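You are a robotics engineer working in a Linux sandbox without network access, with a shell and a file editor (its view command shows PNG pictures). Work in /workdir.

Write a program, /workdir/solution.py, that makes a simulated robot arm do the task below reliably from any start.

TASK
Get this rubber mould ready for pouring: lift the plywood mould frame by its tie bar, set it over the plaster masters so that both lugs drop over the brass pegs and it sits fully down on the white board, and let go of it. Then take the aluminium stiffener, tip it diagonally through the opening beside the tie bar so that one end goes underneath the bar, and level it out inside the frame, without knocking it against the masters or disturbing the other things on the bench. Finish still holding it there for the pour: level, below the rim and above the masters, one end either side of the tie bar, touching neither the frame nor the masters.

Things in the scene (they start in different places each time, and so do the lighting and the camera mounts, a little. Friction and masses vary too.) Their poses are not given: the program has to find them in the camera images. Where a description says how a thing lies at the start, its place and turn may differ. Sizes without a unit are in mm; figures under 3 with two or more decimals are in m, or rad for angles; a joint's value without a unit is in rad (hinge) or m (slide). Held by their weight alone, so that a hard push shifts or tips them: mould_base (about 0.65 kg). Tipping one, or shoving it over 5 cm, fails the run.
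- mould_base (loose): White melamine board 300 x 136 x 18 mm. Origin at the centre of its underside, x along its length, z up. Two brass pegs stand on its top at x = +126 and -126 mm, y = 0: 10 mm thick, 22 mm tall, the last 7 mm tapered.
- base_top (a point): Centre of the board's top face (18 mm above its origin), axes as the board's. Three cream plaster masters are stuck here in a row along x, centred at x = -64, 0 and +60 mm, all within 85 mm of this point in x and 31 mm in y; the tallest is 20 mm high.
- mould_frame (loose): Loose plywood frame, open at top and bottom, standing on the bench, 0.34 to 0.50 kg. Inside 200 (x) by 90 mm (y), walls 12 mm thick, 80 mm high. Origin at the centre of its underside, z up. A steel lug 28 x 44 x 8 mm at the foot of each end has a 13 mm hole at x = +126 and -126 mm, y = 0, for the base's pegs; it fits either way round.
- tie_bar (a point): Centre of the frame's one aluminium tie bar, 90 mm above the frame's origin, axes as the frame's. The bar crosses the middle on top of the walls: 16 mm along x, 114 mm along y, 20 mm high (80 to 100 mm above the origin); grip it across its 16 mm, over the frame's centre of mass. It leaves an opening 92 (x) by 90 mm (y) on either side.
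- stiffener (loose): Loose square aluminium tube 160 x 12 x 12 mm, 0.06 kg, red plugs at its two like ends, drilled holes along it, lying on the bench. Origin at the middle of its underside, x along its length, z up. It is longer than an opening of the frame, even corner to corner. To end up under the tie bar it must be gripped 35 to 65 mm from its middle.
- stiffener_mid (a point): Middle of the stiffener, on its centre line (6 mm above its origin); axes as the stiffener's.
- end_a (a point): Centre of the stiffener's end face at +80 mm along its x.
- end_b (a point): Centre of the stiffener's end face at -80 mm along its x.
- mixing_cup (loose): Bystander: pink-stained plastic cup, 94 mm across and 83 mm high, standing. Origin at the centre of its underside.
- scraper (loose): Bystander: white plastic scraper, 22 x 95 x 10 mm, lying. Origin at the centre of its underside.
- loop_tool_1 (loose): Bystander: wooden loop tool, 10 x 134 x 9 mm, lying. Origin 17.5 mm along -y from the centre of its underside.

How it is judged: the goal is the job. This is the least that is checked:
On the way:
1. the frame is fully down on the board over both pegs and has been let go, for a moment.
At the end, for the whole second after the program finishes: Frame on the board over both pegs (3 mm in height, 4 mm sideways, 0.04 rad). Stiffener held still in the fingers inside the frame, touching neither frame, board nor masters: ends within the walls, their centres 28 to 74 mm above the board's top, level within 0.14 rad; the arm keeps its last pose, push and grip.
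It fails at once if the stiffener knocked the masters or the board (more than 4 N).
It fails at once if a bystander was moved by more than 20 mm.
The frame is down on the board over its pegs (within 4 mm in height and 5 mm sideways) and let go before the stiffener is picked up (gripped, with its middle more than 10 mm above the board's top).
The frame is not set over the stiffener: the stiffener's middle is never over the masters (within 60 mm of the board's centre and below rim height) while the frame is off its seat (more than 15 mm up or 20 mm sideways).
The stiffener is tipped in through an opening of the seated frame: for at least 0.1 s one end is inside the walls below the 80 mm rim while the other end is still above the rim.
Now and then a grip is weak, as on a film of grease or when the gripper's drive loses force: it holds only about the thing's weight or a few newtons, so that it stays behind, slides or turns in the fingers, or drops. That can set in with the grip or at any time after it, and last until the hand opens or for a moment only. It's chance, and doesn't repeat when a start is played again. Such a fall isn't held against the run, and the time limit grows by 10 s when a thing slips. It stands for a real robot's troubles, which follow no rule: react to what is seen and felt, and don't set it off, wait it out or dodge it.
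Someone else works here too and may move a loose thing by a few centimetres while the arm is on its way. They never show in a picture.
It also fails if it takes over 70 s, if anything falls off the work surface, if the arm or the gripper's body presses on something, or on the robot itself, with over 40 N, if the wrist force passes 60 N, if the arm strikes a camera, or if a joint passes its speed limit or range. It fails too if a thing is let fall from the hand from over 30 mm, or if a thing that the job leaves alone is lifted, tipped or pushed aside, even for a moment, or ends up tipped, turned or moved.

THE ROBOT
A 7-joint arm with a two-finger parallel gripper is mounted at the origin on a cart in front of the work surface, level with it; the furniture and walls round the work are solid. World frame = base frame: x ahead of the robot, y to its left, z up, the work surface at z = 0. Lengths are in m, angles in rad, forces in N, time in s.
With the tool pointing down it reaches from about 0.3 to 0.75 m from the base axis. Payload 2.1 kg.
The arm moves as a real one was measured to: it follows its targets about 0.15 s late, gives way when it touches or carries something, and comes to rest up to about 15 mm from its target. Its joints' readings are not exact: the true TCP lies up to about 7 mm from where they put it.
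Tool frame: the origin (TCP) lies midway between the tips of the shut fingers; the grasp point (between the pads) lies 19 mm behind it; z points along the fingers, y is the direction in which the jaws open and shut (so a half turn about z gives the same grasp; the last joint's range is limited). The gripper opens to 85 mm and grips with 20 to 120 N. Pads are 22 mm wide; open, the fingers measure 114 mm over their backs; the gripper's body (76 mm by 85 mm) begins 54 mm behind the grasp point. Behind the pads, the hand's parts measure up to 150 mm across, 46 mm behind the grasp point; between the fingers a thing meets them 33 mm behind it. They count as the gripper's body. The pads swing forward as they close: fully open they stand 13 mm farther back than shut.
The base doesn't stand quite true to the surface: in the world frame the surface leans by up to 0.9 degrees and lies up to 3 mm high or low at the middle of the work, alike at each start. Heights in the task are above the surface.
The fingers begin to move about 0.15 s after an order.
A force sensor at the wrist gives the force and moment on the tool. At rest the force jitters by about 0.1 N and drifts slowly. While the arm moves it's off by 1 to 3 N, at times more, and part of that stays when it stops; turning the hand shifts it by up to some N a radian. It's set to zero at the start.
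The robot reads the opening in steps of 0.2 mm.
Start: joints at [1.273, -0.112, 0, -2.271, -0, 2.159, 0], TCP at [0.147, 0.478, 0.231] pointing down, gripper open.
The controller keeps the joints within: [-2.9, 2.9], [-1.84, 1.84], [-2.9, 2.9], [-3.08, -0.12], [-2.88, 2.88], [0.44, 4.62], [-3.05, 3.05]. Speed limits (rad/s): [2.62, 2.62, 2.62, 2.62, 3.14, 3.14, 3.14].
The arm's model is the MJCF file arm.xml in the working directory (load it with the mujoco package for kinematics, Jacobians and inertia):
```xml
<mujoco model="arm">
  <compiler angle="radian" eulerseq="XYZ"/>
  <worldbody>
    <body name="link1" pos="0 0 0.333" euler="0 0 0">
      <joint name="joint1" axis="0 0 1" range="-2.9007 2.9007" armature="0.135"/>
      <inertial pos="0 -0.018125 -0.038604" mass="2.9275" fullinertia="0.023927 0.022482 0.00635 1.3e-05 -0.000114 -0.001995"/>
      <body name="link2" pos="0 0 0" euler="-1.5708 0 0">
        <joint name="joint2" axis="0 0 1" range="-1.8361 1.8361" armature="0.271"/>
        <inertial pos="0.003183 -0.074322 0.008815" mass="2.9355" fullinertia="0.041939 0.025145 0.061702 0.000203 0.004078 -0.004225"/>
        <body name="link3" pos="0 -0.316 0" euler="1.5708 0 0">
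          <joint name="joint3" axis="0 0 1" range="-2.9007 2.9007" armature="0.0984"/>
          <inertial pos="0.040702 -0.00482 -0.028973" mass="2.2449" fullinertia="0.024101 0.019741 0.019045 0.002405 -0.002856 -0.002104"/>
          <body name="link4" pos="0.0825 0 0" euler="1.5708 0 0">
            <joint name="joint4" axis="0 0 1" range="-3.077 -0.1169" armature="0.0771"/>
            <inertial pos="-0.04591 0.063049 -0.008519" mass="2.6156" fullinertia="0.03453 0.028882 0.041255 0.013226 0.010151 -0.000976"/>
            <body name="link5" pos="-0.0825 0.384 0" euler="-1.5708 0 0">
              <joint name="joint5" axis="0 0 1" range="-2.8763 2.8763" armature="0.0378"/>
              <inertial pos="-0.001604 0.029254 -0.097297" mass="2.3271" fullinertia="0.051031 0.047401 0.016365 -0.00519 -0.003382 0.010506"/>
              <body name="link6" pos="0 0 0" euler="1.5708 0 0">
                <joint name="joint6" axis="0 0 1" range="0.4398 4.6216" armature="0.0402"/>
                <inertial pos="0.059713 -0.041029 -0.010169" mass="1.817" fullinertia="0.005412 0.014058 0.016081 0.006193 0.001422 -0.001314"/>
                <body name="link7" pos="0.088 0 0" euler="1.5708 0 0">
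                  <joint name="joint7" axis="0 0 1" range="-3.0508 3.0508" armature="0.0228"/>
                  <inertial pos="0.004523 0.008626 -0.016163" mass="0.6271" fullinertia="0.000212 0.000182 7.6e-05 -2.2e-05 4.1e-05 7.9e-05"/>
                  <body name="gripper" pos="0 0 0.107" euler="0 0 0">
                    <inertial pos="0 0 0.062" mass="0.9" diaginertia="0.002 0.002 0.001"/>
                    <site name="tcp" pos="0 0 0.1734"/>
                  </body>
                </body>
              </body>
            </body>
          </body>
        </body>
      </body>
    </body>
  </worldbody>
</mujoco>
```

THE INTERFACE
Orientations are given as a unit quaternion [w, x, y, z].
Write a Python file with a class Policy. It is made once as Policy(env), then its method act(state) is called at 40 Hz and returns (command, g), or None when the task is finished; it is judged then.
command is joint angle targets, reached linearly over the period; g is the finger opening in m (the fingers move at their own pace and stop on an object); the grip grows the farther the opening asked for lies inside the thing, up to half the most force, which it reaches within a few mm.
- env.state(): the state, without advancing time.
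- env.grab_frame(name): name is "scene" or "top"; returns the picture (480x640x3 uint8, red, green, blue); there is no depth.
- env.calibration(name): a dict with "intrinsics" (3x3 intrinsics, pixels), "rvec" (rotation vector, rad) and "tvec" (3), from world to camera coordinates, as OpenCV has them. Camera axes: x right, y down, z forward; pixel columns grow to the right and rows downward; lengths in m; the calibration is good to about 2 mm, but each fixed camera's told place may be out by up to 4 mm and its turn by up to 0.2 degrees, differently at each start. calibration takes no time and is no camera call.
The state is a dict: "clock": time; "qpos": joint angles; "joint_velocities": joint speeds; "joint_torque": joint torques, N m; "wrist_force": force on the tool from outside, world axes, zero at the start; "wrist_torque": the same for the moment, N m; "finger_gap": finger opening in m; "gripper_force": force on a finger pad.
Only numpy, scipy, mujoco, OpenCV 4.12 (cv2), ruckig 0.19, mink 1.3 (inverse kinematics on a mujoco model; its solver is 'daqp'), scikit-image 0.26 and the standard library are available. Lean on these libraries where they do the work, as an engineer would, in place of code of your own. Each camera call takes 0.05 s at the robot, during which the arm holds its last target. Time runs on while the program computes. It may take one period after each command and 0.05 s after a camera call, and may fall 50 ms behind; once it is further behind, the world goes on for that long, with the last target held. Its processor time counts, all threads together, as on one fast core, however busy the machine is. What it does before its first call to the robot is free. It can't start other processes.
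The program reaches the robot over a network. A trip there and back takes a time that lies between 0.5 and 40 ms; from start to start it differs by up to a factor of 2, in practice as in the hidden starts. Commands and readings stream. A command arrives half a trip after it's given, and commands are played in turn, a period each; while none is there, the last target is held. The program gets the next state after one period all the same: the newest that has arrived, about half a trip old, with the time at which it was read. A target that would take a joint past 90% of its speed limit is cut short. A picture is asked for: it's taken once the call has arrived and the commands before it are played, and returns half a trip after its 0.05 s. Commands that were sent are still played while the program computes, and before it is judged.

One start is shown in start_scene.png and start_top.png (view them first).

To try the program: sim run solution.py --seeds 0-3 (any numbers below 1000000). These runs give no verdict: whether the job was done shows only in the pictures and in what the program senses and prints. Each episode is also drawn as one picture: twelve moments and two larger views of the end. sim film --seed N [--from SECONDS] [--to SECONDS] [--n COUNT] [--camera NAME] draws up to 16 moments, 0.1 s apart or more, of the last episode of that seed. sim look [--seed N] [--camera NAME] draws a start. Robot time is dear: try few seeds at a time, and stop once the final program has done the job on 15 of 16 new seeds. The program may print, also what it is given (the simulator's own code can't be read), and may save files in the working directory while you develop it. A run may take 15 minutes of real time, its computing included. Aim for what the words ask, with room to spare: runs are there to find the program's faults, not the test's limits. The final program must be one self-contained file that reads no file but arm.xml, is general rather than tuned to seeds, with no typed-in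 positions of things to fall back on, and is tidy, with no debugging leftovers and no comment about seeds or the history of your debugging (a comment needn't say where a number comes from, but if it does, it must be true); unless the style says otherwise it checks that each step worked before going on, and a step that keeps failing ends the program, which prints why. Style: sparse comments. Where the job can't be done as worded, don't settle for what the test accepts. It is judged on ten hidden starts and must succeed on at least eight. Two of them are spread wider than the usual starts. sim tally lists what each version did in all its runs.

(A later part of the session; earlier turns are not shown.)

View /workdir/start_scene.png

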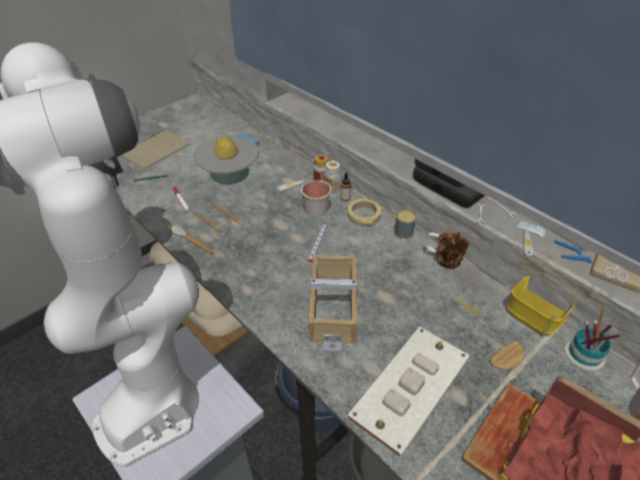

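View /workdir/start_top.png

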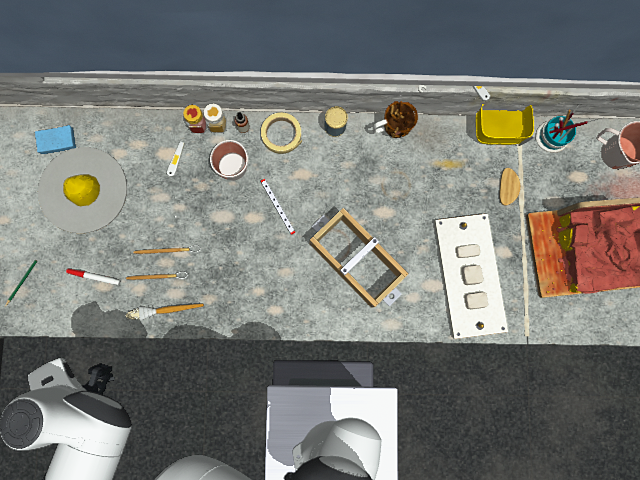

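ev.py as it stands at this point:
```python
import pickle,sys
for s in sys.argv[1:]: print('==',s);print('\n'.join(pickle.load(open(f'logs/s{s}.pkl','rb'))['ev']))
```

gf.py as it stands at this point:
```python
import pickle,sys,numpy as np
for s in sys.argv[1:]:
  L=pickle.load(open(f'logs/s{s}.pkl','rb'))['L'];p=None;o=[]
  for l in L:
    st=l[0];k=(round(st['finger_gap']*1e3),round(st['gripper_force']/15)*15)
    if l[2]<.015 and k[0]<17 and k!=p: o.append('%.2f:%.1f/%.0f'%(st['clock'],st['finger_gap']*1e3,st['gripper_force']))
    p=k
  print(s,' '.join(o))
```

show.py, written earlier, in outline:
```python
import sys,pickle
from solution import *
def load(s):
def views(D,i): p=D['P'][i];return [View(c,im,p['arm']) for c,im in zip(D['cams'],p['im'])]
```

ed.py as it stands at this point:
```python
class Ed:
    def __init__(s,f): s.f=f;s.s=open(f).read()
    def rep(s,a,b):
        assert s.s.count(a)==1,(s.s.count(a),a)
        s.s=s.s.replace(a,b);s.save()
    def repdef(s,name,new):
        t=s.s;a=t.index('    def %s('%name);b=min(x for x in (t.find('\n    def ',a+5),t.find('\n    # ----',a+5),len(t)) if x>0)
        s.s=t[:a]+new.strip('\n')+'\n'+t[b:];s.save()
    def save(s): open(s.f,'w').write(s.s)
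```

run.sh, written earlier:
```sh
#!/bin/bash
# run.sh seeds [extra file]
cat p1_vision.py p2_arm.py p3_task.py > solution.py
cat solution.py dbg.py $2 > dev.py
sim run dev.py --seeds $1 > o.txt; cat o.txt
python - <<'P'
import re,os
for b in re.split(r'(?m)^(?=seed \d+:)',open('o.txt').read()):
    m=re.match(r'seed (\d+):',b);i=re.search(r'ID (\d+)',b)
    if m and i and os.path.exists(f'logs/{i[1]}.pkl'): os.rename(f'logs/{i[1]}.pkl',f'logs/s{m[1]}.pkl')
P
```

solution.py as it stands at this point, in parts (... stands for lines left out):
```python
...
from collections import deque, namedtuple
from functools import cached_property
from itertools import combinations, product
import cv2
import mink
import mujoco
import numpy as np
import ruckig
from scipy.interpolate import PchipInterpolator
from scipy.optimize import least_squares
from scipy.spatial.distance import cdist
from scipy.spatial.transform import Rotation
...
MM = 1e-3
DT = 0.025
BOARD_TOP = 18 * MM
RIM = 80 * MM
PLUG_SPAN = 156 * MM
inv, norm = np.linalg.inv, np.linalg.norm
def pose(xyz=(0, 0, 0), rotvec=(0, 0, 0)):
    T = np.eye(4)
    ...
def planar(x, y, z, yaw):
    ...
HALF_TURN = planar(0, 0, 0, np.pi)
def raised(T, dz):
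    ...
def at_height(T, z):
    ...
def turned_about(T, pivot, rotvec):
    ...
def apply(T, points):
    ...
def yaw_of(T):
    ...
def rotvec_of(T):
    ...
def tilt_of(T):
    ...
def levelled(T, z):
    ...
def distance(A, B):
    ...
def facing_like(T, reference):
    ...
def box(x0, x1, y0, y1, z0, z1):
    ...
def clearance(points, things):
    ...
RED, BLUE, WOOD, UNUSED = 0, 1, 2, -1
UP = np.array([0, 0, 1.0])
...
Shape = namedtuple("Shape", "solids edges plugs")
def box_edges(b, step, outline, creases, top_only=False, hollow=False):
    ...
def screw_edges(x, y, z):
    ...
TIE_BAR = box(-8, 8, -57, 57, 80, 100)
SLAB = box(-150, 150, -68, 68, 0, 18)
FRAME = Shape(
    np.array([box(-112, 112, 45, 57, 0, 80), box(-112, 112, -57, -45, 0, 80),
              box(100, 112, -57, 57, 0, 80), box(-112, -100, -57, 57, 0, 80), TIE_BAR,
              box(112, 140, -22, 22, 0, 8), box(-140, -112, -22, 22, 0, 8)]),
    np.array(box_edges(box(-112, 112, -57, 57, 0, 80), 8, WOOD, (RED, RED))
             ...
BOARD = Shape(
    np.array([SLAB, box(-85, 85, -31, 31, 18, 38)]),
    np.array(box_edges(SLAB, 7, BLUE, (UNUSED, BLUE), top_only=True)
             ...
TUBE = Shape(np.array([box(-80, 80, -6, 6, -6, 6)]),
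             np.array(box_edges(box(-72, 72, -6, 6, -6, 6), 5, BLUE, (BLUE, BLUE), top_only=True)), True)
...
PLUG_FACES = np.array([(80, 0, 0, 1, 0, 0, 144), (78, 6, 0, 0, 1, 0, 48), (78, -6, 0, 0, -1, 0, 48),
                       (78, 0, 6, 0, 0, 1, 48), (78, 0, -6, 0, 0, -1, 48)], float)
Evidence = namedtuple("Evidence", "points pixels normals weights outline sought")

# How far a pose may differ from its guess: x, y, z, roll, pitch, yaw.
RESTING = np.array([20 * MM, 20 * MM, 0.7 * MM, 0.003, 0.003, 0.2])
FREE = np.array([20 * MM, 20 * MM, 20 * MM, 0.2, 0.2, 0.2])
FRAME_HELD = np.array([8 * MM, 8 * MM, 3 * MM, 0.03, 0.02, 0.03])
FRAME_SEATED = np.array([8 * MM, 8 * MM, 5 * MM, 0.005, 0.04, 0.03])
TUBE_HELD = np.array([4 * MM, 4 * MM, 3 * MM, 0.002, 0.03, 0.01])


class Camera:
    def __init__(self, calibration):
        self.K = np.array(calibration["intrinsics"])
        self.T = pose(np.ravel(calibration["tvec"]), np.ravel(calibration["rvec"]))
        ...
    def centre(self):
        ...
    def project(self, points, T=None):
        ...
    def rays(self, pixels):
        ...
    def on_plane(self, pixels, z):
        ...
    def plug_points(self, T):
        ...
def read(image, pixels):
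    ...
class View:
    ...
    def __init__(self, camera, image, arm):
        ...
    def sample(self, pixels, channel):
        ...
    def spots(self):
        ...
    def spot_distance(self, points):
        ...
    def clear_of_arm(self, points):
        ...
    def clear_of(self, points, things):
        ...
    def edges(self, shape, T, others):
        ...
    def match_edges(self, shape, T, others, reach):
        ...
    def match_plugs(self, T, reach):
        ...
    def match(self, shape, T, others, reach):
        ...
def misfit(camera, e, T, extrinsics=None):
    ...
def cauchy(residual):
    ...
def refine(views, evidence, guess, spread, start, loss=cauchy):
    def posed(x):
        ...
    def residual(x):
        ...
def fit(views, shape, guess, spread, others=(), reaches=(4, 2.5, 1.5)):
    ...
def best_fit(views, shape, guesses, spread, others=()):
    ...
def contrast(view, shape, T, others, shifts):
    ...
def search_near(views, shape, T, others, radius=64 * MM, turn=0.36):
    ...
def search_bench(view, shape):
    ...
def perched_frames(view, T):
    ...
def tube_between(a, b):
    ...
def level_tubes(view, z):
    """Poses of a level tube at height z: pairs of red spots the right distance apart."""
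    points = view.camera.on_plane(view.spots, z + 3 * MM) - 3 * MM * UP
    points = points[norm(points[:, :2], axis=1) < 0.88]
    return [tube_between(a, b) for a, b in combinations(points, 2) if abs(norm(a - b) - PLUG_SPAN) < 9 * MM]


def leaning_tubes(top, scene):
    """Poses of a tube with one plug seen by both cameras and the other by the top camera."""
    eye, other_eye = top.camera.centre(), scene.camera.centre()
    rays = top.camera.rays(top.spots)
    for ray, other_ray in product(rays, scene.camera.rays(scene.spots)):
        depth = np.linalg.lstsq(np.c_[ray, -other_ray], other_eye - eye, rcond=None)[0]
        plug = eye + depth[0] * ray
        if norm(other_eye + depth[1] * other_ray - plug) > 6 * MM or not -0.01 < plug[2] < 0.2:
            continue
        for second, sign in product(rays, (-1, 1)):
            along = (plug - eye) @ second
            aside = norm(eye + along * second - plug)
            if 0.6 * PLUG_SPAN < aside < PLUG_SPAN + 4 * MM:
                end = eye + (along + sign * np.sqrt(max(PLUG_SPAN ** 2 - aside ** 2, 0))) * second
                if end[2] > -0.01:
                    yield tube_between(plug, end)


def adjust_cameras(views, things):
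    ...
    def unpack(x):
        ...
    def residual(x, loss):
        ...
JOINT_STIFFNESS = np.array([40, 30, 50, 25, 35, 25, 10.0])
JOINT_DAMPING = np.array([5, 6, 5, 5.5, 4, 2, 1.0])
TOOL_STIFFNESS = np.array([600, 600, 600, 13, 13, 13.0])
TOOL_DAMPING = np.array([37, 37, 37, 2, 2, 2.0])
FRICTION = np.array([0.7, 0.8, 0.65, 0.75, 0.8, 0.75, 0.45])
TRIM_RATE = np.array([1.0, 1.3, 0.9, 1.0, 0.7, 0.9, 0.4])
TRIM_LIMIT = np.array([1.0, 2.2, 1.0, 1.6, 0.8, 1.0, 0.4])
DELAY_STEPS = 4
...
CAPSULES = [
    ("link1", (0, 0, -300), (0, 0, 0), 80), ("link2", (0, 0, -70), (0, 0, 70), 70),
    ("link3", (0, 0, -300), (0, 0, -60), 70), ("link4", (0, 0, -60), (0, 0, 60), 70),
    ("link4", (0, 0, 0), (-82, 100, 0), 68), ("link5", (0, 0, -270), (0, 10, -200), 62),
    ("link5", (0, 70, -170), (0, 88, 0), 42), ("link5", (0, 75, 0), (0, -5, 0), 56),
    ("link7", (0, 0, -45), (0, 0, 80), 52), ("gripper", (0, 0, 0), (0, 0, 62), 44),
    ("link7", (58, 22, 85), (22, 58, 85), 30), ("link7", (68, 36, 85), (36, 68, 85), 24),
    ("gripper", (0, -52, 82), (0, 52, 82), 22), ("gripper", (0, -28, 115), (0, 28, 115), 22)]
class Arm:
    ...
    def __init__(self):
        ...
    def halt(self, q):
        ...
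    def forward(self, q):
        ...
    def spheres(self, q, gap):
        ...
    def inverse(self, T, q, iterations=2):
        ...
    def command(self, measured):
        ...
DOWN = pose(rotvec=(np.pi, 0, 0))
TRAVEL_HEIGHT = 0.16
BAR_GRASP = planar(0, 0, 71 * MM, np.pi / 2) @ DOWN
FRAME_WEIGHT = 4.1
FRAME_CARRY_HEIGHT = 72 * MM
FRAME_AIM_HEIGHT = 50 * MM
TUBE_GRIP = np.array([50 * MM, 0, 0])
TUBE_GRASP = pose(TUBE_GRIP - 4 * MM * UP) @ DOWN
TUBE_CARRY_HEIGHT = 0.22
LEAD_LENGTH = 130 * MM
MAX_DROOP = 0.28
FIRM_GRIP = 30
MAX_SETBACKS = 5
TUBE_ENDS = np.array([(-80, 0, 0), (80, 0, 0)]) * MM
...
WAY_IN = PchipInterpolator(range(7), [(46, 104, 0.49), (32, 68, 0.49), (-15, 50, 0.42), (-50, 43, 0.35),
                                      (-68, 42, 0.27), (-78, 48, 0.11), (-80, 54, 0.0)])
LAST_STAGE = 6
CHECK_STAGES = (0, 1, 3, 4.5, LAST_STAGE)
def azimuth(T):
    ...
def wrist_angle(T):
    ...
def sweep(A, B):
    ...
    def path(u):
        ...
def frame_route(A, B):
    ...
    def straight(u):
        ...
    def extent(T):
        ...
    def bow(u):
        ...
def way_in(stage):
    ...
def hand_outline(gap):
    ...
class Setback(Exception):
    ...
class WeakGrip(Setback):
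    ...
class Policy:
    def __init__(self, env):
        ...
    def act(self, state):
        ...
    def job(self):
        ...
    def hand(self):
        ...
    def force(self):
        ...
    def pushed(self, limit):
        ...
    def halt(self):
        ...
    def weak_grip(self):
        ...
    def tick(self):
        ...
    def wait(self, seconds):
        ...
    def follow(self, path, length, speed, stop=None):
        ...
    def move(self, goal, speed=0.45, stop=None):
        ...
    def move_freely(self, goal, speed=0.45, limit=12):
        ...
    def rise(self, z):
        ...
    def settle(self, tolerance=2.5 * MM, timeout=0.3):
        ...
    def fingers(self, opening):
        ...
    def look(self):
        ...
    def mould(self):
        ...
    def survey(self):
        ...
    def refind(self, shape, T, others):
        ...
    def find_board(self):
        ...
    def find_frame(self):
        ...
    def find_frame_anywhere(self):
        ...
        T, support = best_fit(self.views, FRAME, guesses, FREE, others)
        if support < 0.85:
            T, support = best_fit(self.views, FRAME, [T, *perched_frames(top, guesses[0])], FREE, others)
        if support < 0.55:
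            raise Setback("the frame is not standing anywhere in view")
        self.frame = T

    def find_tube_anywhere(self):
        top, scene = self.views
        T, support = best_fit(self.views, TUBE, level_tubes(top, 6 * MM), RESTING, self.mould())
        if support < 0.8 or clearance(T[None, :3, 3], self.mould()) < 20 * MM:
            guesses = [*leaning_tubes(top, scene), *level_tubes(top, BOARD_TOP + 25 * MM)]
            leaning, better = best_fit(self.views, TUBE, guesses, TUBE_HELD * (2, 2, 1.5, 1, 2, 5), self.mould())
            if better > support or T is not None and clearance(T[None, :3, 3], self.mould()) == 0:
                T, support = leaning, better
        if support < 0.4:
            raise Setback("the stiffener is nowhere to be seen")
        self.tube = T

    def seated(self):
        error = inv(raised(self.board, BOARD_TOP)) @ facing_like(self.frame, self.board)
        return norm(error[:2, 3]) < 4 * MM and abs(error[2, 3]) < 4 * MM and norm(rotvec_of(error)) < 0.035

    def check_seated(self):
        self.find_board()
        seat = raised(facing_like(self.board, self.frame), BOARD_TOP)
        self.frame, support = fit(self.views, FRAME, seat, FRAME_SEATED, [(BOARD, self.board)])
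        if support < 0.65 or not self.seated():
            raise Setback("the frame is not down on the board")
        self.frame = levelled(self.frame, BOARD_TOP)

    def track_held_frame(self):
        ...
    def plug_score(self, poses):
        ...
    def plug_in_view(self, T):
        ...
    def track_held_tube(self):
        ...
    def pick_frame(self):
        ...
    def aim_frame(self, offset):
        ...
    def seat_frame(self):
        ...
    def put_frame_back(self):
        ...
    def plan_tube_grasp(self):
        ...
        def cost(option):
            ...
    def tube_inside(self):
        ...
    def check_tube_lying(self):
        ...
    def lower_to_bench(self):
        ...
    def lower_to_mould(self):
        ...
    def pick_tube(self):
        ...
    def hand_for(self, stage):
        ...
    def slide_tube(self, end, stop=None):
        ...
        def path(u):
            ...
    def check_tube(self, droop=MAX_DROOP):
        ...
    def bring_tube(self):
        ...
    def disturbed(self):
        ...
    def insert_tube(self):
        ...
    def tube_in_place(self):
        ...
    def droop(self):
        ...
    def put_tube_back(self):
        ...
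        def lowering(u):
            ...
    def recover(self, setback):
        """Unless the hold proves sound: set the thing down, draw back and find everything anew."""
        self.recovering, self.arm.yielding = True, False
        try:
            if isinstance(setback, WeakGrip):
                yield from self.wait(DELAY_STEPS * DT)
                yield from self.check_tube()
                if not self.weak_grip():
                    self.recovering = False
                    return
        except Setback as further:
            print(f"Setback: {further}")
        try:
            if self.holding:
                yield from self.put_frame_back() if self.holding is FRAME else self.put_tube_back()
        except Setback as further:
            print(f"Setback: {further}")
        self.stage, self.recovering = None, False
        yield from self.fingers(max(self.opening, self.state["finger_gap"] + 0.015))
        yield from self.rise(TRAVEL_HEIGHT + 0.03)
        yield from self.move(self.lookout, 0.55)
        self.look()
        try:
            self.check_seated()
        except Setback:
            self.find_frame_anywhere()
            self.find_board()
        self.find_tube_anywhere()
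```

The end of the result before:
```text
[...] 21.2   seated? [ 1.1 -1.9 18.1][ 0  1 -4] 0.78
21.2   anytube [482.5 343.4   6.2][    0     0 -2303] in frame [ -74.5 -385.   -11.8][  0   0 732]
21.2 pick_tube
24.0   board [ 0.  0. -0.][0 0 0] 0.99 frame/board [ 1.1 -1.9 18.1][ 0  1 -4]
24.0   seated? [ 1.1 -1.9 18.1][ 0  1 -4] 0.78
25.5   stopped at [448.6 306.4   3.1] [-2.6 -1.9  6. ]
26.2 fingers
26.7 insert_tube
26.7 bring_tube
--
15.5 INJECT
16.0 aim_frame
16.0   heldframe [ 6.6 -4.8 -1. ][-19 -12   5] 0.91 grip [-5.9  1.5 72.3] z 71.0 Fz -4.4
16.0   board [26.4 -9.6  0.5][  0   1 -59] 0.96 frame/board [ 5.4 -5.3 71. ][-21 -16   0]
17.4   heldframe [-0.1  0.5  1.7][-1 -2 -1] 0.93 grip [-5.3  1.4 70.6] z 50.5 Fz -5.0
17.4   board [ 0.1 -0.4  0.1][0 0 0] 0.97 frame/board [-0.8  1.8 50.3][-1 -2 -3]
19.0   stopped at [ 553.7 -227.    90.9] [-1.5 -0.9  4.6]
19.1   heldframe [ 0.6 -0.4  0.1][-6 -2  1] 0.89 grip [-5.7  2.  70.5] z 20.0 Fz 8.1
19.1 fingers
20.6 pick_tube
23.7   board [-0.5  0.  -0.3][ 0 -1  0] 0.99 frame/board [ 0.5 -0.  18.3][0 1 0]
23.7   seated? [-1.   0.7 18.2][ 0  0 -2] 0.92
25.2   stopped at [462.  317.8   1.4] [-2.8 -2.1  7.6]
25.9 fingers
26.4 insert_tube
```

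```bash
cd /workdir; python show.py n 2:27.9,29.4,35.3,41.2 9:17.9 10:9; python ev.py 10 | head -14; python gf.py 2 10; python - <<'E'
from show import *
D=load(2)
for p in D['P'][-5:]: print(p['t'])
E
```

View /workdir/z.png

View /workdir/pics/film_39_2.png

```text
== 10
0.0 pick_frame
2.6   frame [ 0.  -0.1  0.1][-3 -1 -3] 0.92
3.7   frame [ 0.1 -0.1  0. ][0 0 0] 0.91
3.7 fingers
5.0 recover
5.0 fingers
8.3   board [-0.1 -0.  -0.2][1 2 0] 1.00 frame/board [  44.7 -237.2    0.8][   0    1 1226]
8.3   seated? [-2.  -7.6 15. ][ 0 50 30] 0.02
8.3   anyframe [546.2  23.5   0.3][  -5   -5 1102] 0.006861832432346759
8.3   board [ 0. -0. -0.][0 0 0] 1.00 frame/board [  41.6 -243.     1. ][   4    6 1244]
8.3   anytube [489.9 275.9   5.9][   0    0 2125] in frame [199.8 164.2   6.2][   7   -1 1023]
8.3 pick_frame
11.0   frame [-0.2 -0.1 -0.4][-6 -2 -3] 0.93
2 5.72:15.3/59 19.03:15.0/0 19.06:11.4/20 19.08:10.0/62 28.77:11.2/60 28.80:11.9/60
10 4.36:15.3/59 4.66:15.4/42 4.68:15.4/36 4.81:15.4/22 4.91:12.6/0 4.93:8.7/0 13.05:15.1/59 26.31:15.0/0 26.33:11.4/18 26.36:10.0/63
27.65
29.45
29.45
35.2917
41.2417
```

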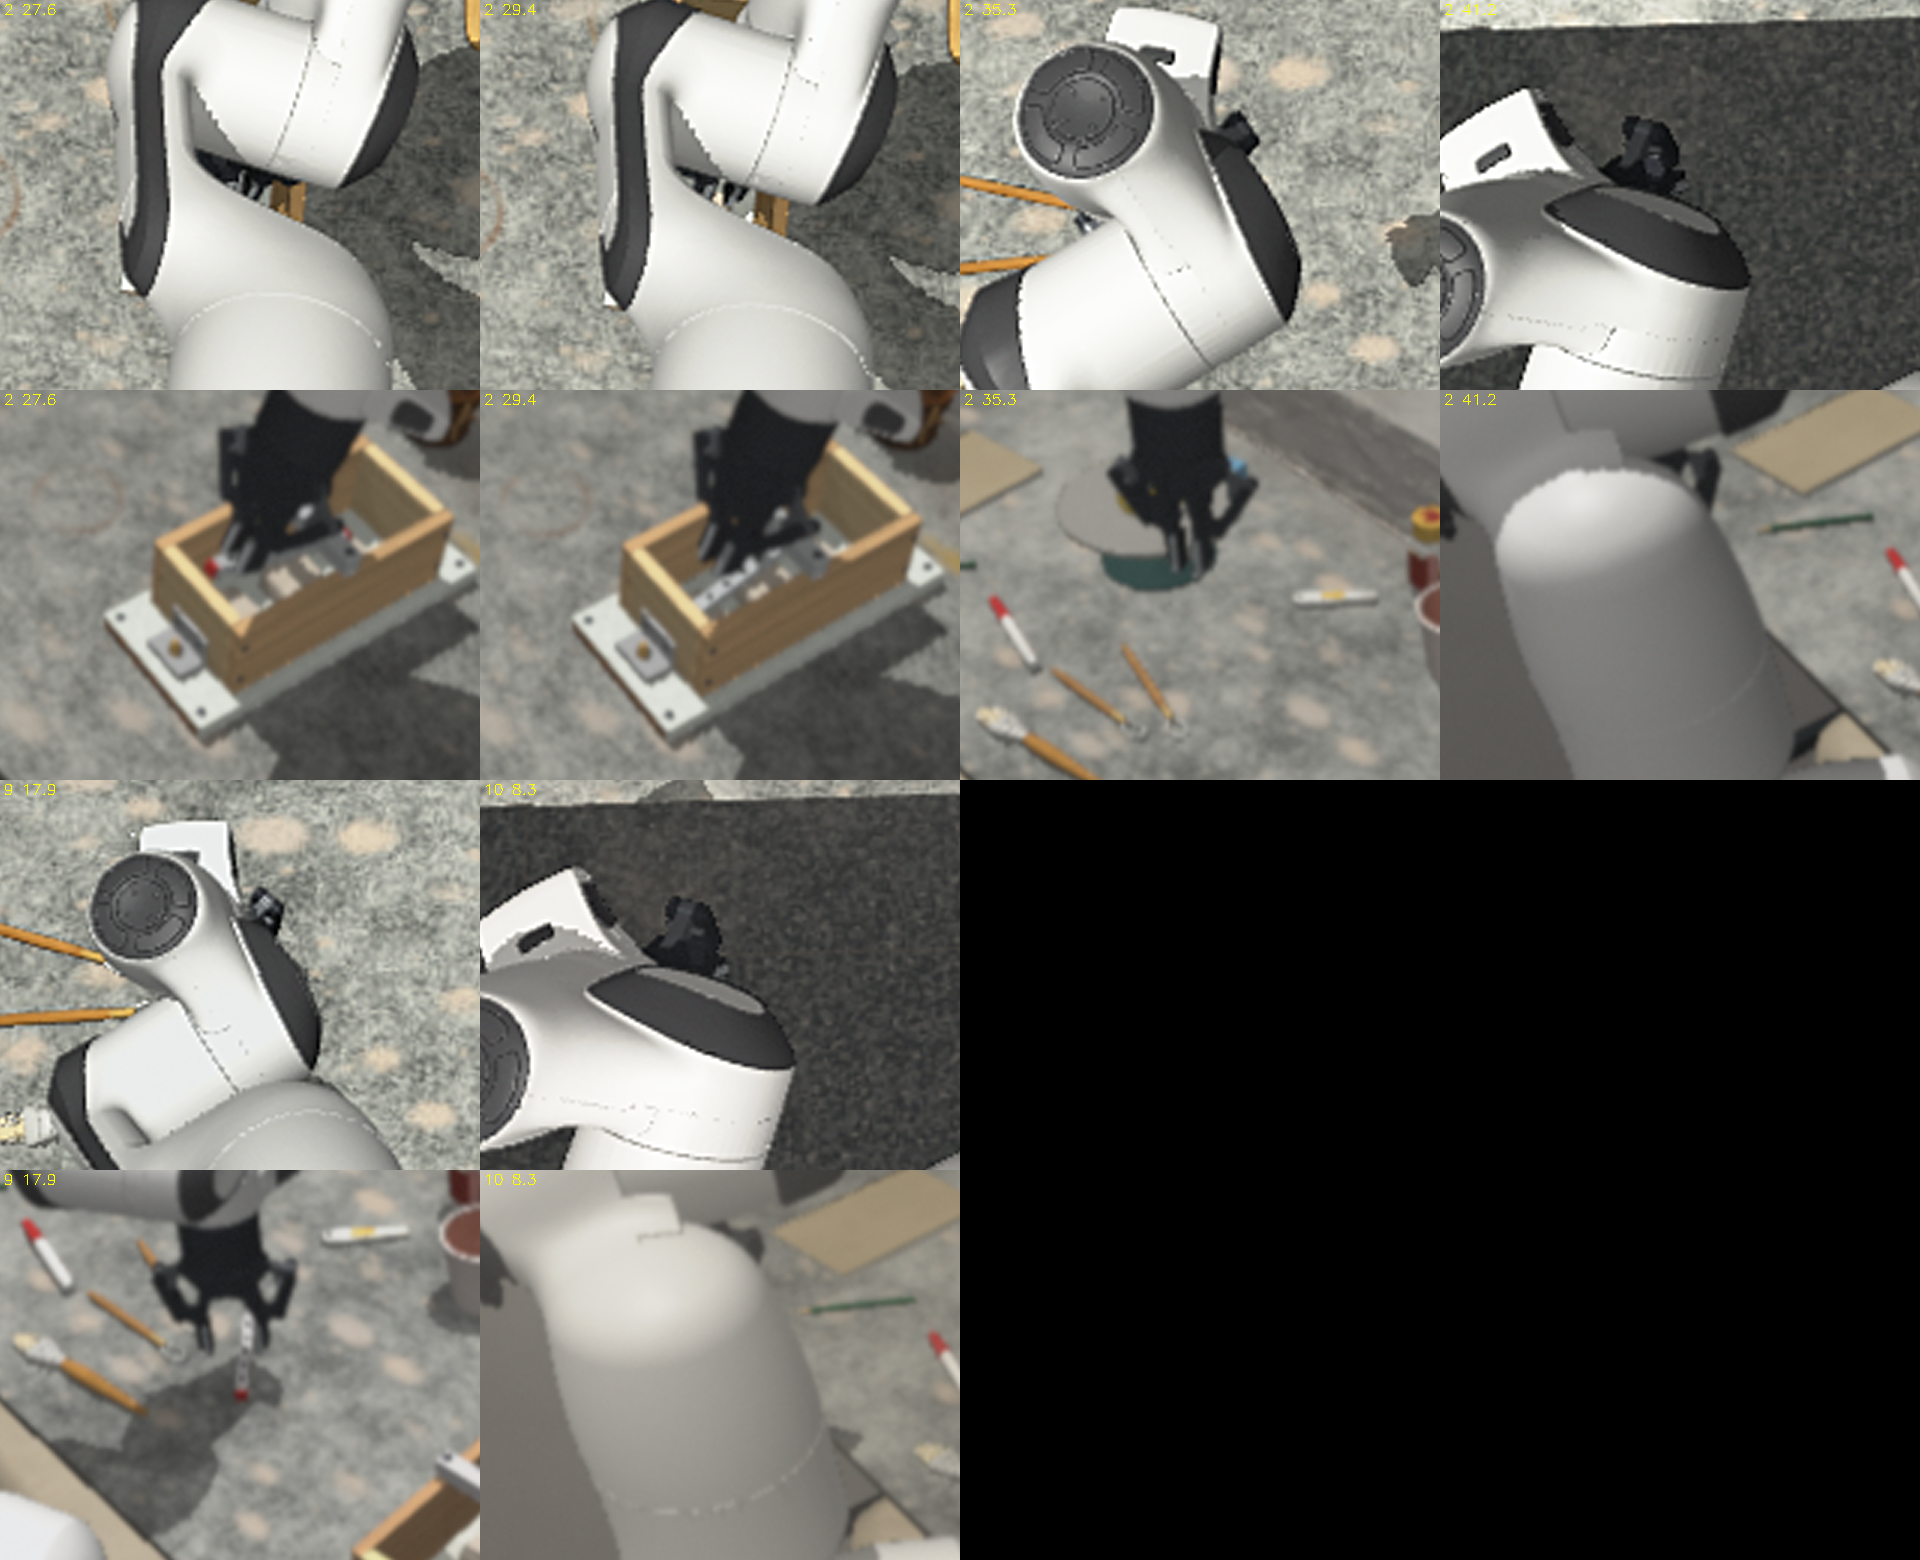

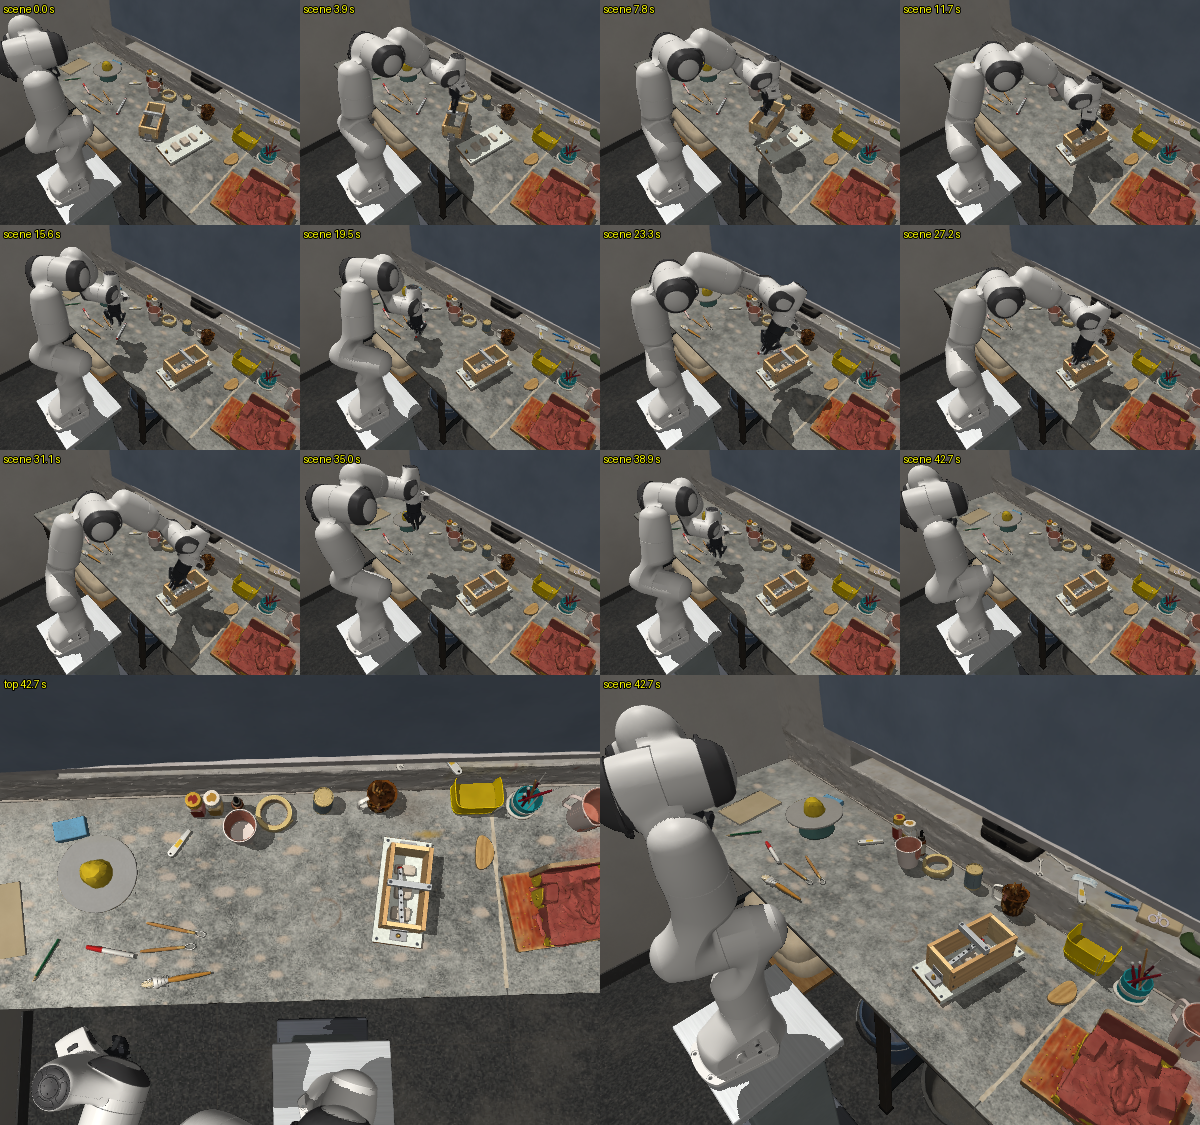

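```bash
cd /workdir; python - <<'E'
from ed import Ed
e=Ed('p1_vision.py')
e.rep('''def leaning_tubes(''','''def half_hidden_tubes(views, z, others):
    """Poses of a level tube of which only one plug shows, its heading taken from its edges."""
    plugs = views[0].camera.on_plane(views[0].spots, z)
    for plug in plugs[norm(plugs[:, :2], axis=1) < 0.88][:4]:
        poses = [planar(*plug, yaw) @ pose((PLUG_SPAN / 2, 0, 0)) for yaw in np.arange(0, 2 * np.pi, 0.05)]
        poses = [T for T in poses if clearance(apply(T, np.outer(np.arange(-7, 8), (0.01, 0, 0))), others) > 0]
        if poses:
            yield max(poses, key=lambda T: sum(contrast(v, TUBE, T, others, np.zeros((1, 2)))[0] for v in views))


def leaning_tubes(''')
e=Ed('p3_task.py')
e.repdef('find_tube_anywhere','''
    def find_tube_anywhere(self):
        top, scene = self.views
        mould, on_masters = self.mould(), BOARD_TOP + 26 * MM

        def beside_mould(poses):
            return [T for T in poses if clearance(T[None, :3, 3], mould) > 0]

        T, support = best_fit(self.views, TUBE, beside_mould(level_tubes(top, 6 * MM)), RESTING, mould)
        if support < 0.6:
            guesses = [*level_tubes(top, on_masters), *leaning_tubes(top, scene)]
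            T, support = best_fit(self.views, TUBE, guesses, TUBE_PERCHED, mould)
        if support < 0.4:
            guesses = [T for z in (6 * MM, on_masters) for T in half_hidden_tubes(self.views, z, mould)]
            T, support = best_fit(self.views, TUBE, guesses, TUBE_PERCHED, mould)
        if support < 0.35:
            raise Setback("the stiffener is nowhere to be seen")
        self.tube = T
''')
e=Ed('p1_vision.py')
e.rep("TUBE_HELD =","TUBE_PERCHED = np.array([8 * MM, 8 * MM, 2 * MM, 0.002, 0.03, 0.05])\nTUBE_HELD =")
E
cat p1_vision.py p2_arm.py p3_task.py > solution.py; cat > ft.py <<'E'
from show import *
import time
ims=[]
for s in (2,5,7,6,3):
    D=load(s)
    for c,f in zip(D['cams'],D['fixed']): c.fixed_spots=f
    for i,p in enumerate(D['P']):
        if i and p['hand'][1,3]>.45 and p['hand'][0,3]<.2:
            P=Policy.__new__(Policy);P.views=views(D,i);f={n:A for n,A,B in p['fits']};P.board=f['board'];P.frame=f['frame']
            t=time.process_time()
            try: P.find_tube_anywhere()
            except Setback as e: print(e);continue
            print(s,[len(v.spots) for v in P.views],apply(inv(P.frame)@P.tube,TUBE_ENDS).ravel()*1e3,fit(P.views,TUBE,P.tube,TUBE_PERCHED,P.mould())[1],time.process_time()-t)
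            P.views[0].spots
            ims.append(np.vstack([draw(v,[(TUBE,P.tube)],P.tube[:3,3],str(s),(96,110),4) for v in P.views]))
cv2.imwrite('z.png',np.hstack(ims))
E
python ft.py
```

View /workdir/z.png

```text
2 [1, 1] [-60.3 -20.1  26.7  98.2   1.7  25.8] 0.8686868686868687 0.05042839899999996
5 [4, 1] [-71.5   9.3  36.   86.5  -0.5  12.4] 0.7157894736842105 0.03913650499999999
7 [3, 3] [ 97.5   2.9  84.1 -47.5  -2.8  16.7] 0.8392857142857143 0.03306862300000013
6 [4, 2] [ 79.1 298.3 -15.4 -10.1 165.5 -14.3] 1.0 0.023494248999999856
3 [3, 2] [  45.9  196.5  -12.1 -101.   133.2  -12.1] 0.9779411764705882 0.02356664899999994
```

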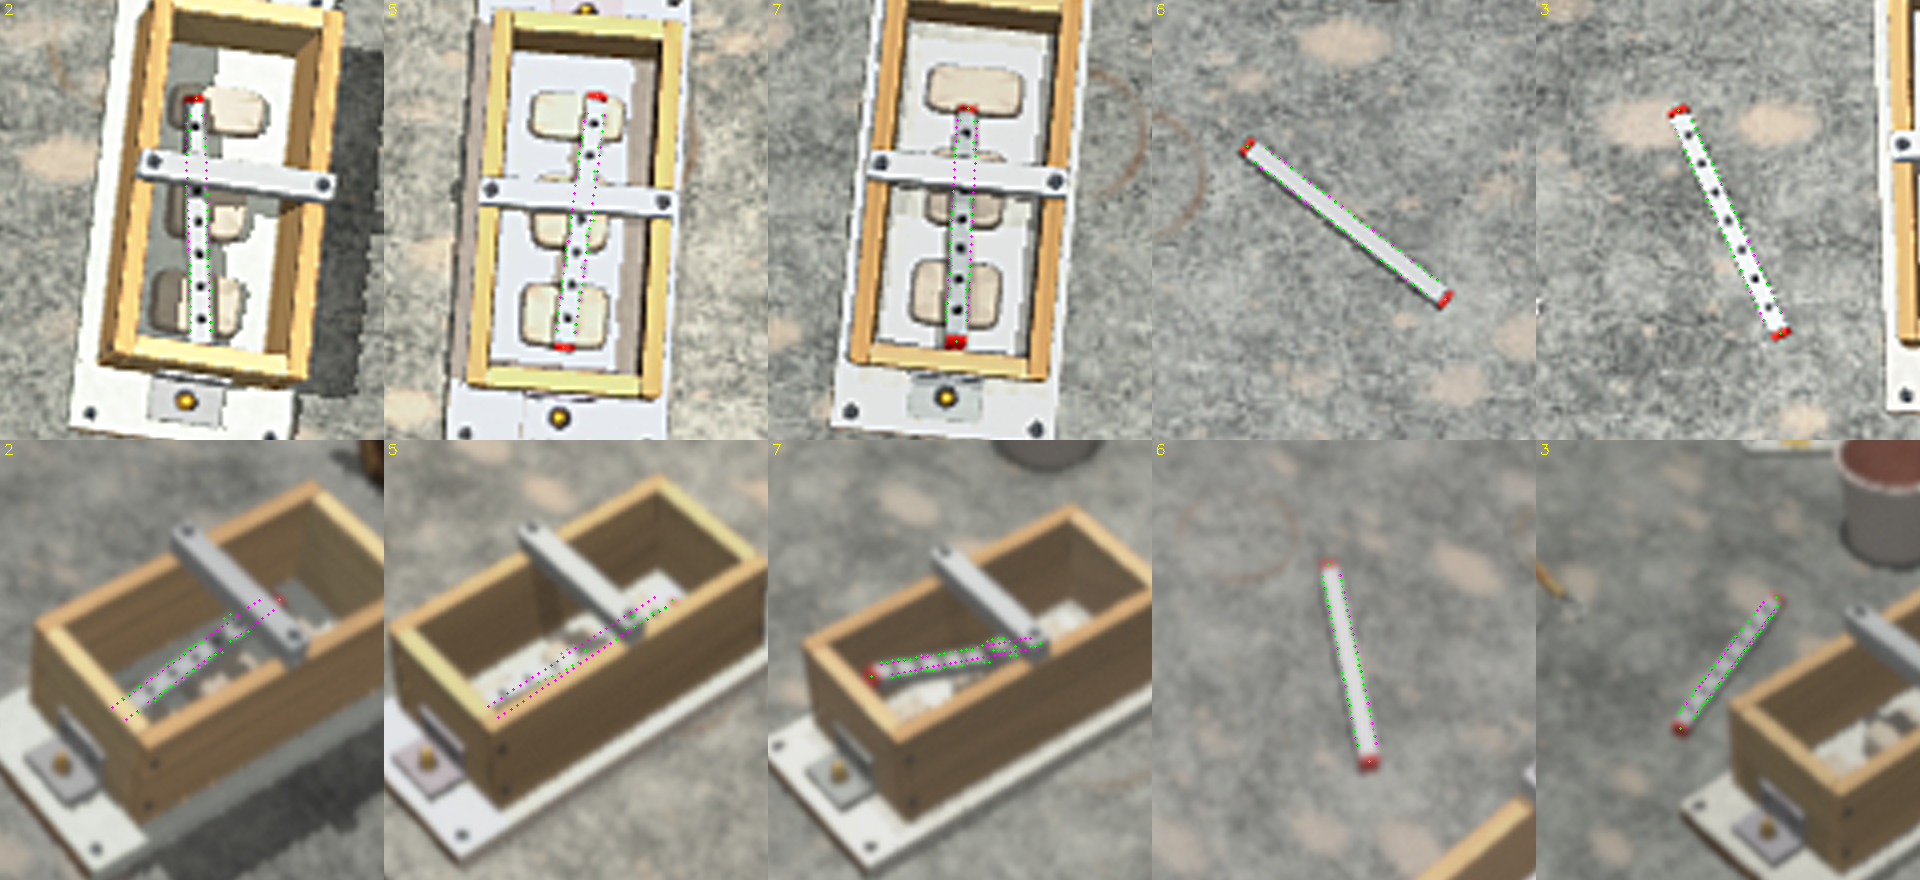

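```bash
cd /workdir; python - <<'E'
from ed import Ed
e=Ed('p3_task.py')
e.rep('''            guesses = [*level_tubes(top, on_masters), *leaning_tubes(top, scene)]
            T, support = best_fit(self.views, TUBE, guesses, TUBE_PERCHED, mould)
''','''            T, support = best_fit(self.views, TUBE, level_tubes(top, on_masters), TUBE_PERCHED, mould)
            leaning, better = best_fit(self.views, TUBE, leaning_tubes(top, scene), TUBE_PERCHED, mould)
            if better > support + 0.15:
                T, support = leaning, better
''')
E
cat p1_vision.py p2_arm.py p3_task.py > solution.py; python ft.py; cat > iks.py <<'E'
from show import *
r=np.random.default_rng(0);a=Arm();q0=np.array([1.273,-.112,0,-2.271,0,2.159,0]);bad=0
D=load(6);top=views(D,0)[0]
for n in range(150):
    B=planar(r.uniform(.38,.66),r.uniform(-.42,.12),0,r.uniform(-.6,.6));F=planar(r.uniform(.38,.68),r.uniform(-.42,.15),0,r.uniform(0,6.3));S=planar(r.uniform(.36,.6),r.uniform(.2,.42),.006,r.uniform(0,6.3))
    F=min((F,F@HALF_TURN),key=lambda F:max(abs(wrist_angle(F@BAR_GRASP)),abs(wrist_angle(facing_like(B,F)@BAR_GRASP))))
    P=Policy.__new__(Policy);P.board=B;P.frame=raised(facing_like(B,F),.018);seat=P.frame;P.tube=S;P.opening=.042;P.first_top_view=top;P.plan_tube_grasp()
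    W=[raised(F@BAR_GRASP,.06),F@BAR_GRASP,raised(seat@BAR_GRASP,.05),seat@BAR_GRASP,at_height(P.tube@P.grasp,.16),P.tube@P.grasp,at_height(P.tube@P.grasp,.22),raised(P.frame@way_in(0)@P.grasp,.045)]+[P.frame@way_in(s)@P.grasp for s in(0,3,6)]
    q=q0;T=a.forward(q);worst=(0,0);mm=9
    for k,G in enumerate(W):
        path,L=sweep(T,G)
        for u in np.linspace(0,1,int(L/.011)+2):
            X=path(u);q=a.inverse(X,q);worst=max(worst,(distance(X,a.forward(q)),k));mm=min(mm,(q-a.model.jnt_range[:,0]).min(),(a.model.jnt_range[:,1]-q).min())
        T=G
    if worst[0]>.002: bad+=1;print(n,'%.1f'%(worst[0]*1e3),worst[1],B[:2,3]*1e3,F[:2,3]*1e3,S[:2,3]*1e3,P.frame[0,0]>0,'%.2f'%mm)
print('bad',bad)
E
python iks.py; ./run.sh 100-107 | grep -v -e drawn -e printed -e ID
```

```text
2 [1, 1] [-60.3 -20.1  26.7  98.2   1.7  25.8] 0.8686868686868687 0.05476461099999996
5 [4, 1] [-72.7   9.7  27.1  86.9  -0.7  26.8] 0.7075471698113207 0.04404851700000001
7 [3, 3] [ 97.5   2.9  84.1 -47.5  -2.8  16.7] 0.8392857142857143 0.03680633499999986
6 [4, 2] [ 79.1 298.3 -15.4 -10.1 165.5 -14.3] 1.0 0.02397676900000012
3 [3, 2] [  45.9  196.5  -12.1 -101.   133.2  -12.1] 0.9779411764705882 0.024533968999999933
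bad 0
seed 100: ran (32.07 s, 0.16 s of it while the program computed)
  peaks (forces smoothed over 0.04 s; joint_speed as a share of its limit): {'wrist_N': 10.64, 'joint_speed': 0.37}
    Done: the frame is seated and the stiffener is held level inside it.
    END t 30.7 ends [-78.1   1.5  53.8  81.9   1.2  53.6] gap 0.009828 frame/board [-1.3  1.1 18.3][-2  2 -2] near
seed 101: ran (32.12 s, 0.52 s of it while the program computed)
  peaks (forces smoothed over 0.04 s; joint_speed as a share of its limit): {'wrist_N': 10.51, 'joint_speed': 0.73}
    Done: the frame is seated and the stiffener is held level inside it.
    END t 30.8 ends [-78.    2.5  52.   82.    1.8  54.3] gap 0.009984 frame/board [ 0.4 -0.4 18.2][ 1 -1  1] near
seed 102: ran (37.25 s, 0.51 s of it while the program computed)
  peaks (forces smoothed over 0.04 s; joint_speed as a share of its limit): {'wrist_N': 15.45, 'joint_speed': 0.38}; upsets: ['mould_frame was moved 26 mm at 2.0 s']
    Done: the frame is seated and the stiffener is held level inside it.
    END t 35.9 ends [-77.9   1.6  53.5  82.1   1.5  53. ] gap 0.009984 frame/board [ 0.6 -0.9 18.6][ 1  0 -3] near
seed 103: ran (34.48 s, 0.83 s of it while the program computed)
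  peaks (forces smoothed over 0.04 s; joint_speed as a share of its limit): {'wrist_N': 16.51, 'joint_speed': 0.52}; upsets: ['mould_frame was moved 18 mm at 2.7 s']
    Done: the frame is seated and the stiffener is held level inside it.
    END t 33.1 ends [-79.2   2.3  53.1  80.8   2.8  54.6] gap 0.009984 frame/board [ 1.1 -1.7 18.8][ 1 -2  1] near
seed 104: ran (33.06 s, 0.65 s of it while the program computed)
  peaks (forces smoothed over 0.04 s; joint_speed as a share of its limit): {'wrist_N': 13.65, 'joint_speed': 0.43}
    Done: the frame is seated and the stiffener is held level inside it.
    END t 31.7 ends [-78.5   0.6  53.2  81.5   0.8  53.8] gap 0.009984 frame/board [-0.8  1.2 18.5][-1  1 -3] near
seed 105: ran (34.3 s, 0.26 s of it while the program computed)
  peaks (forces smoothed over 0.04 s; joint_speed as a share of its limit): {'wrist_N': 13.87, 'joint_speed': 0.46}; upsets: ['mould_frame was moved 29 mm at 2.1 s']
    Done: the frame is seated and the stiffener is held level inside it.
    END t 33.0 ends [-78.8   1.2  53.9  81.2   1.1  53.8] gap 0.009984 frame/board [ 0.8 -1.  18.7][ 1  0 -2] near
seed 106: ran (34.04 s, 0.16 s of it while the program computed)
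  peaks (forces smoothed over 0.04 s; joint_speed as a share of its limit): {'wrist_N': 9.52, 'joint_speed': 0.55}
    Done: the frame is seated and the stiffener is held level inside it.
    END t 32.7 ends [-77.7   3.   53.1  82.3   2.4  54.8] gap 0.009984 frame/board [ 1.7 -0.3 18.2][ 2 -1 -2] near
seed 107: ran (34.57 s, 0.16 s of it while the program computed)
  peaks (forces smoothed over 0.04 s; joint_speed as a share of its limit): {'wrist_N': 9.96, 'joint_speed': 0.31}
    Done: the frame is seated and the stiffener is held level inside it.
    END t 33.2 ends [-79.8   1.   54.5  80.2   1.2  54.1] gap 0.009984 frame/board [ 1.2 -1.3 18.9][ 1 -2  4] near
8 run
```

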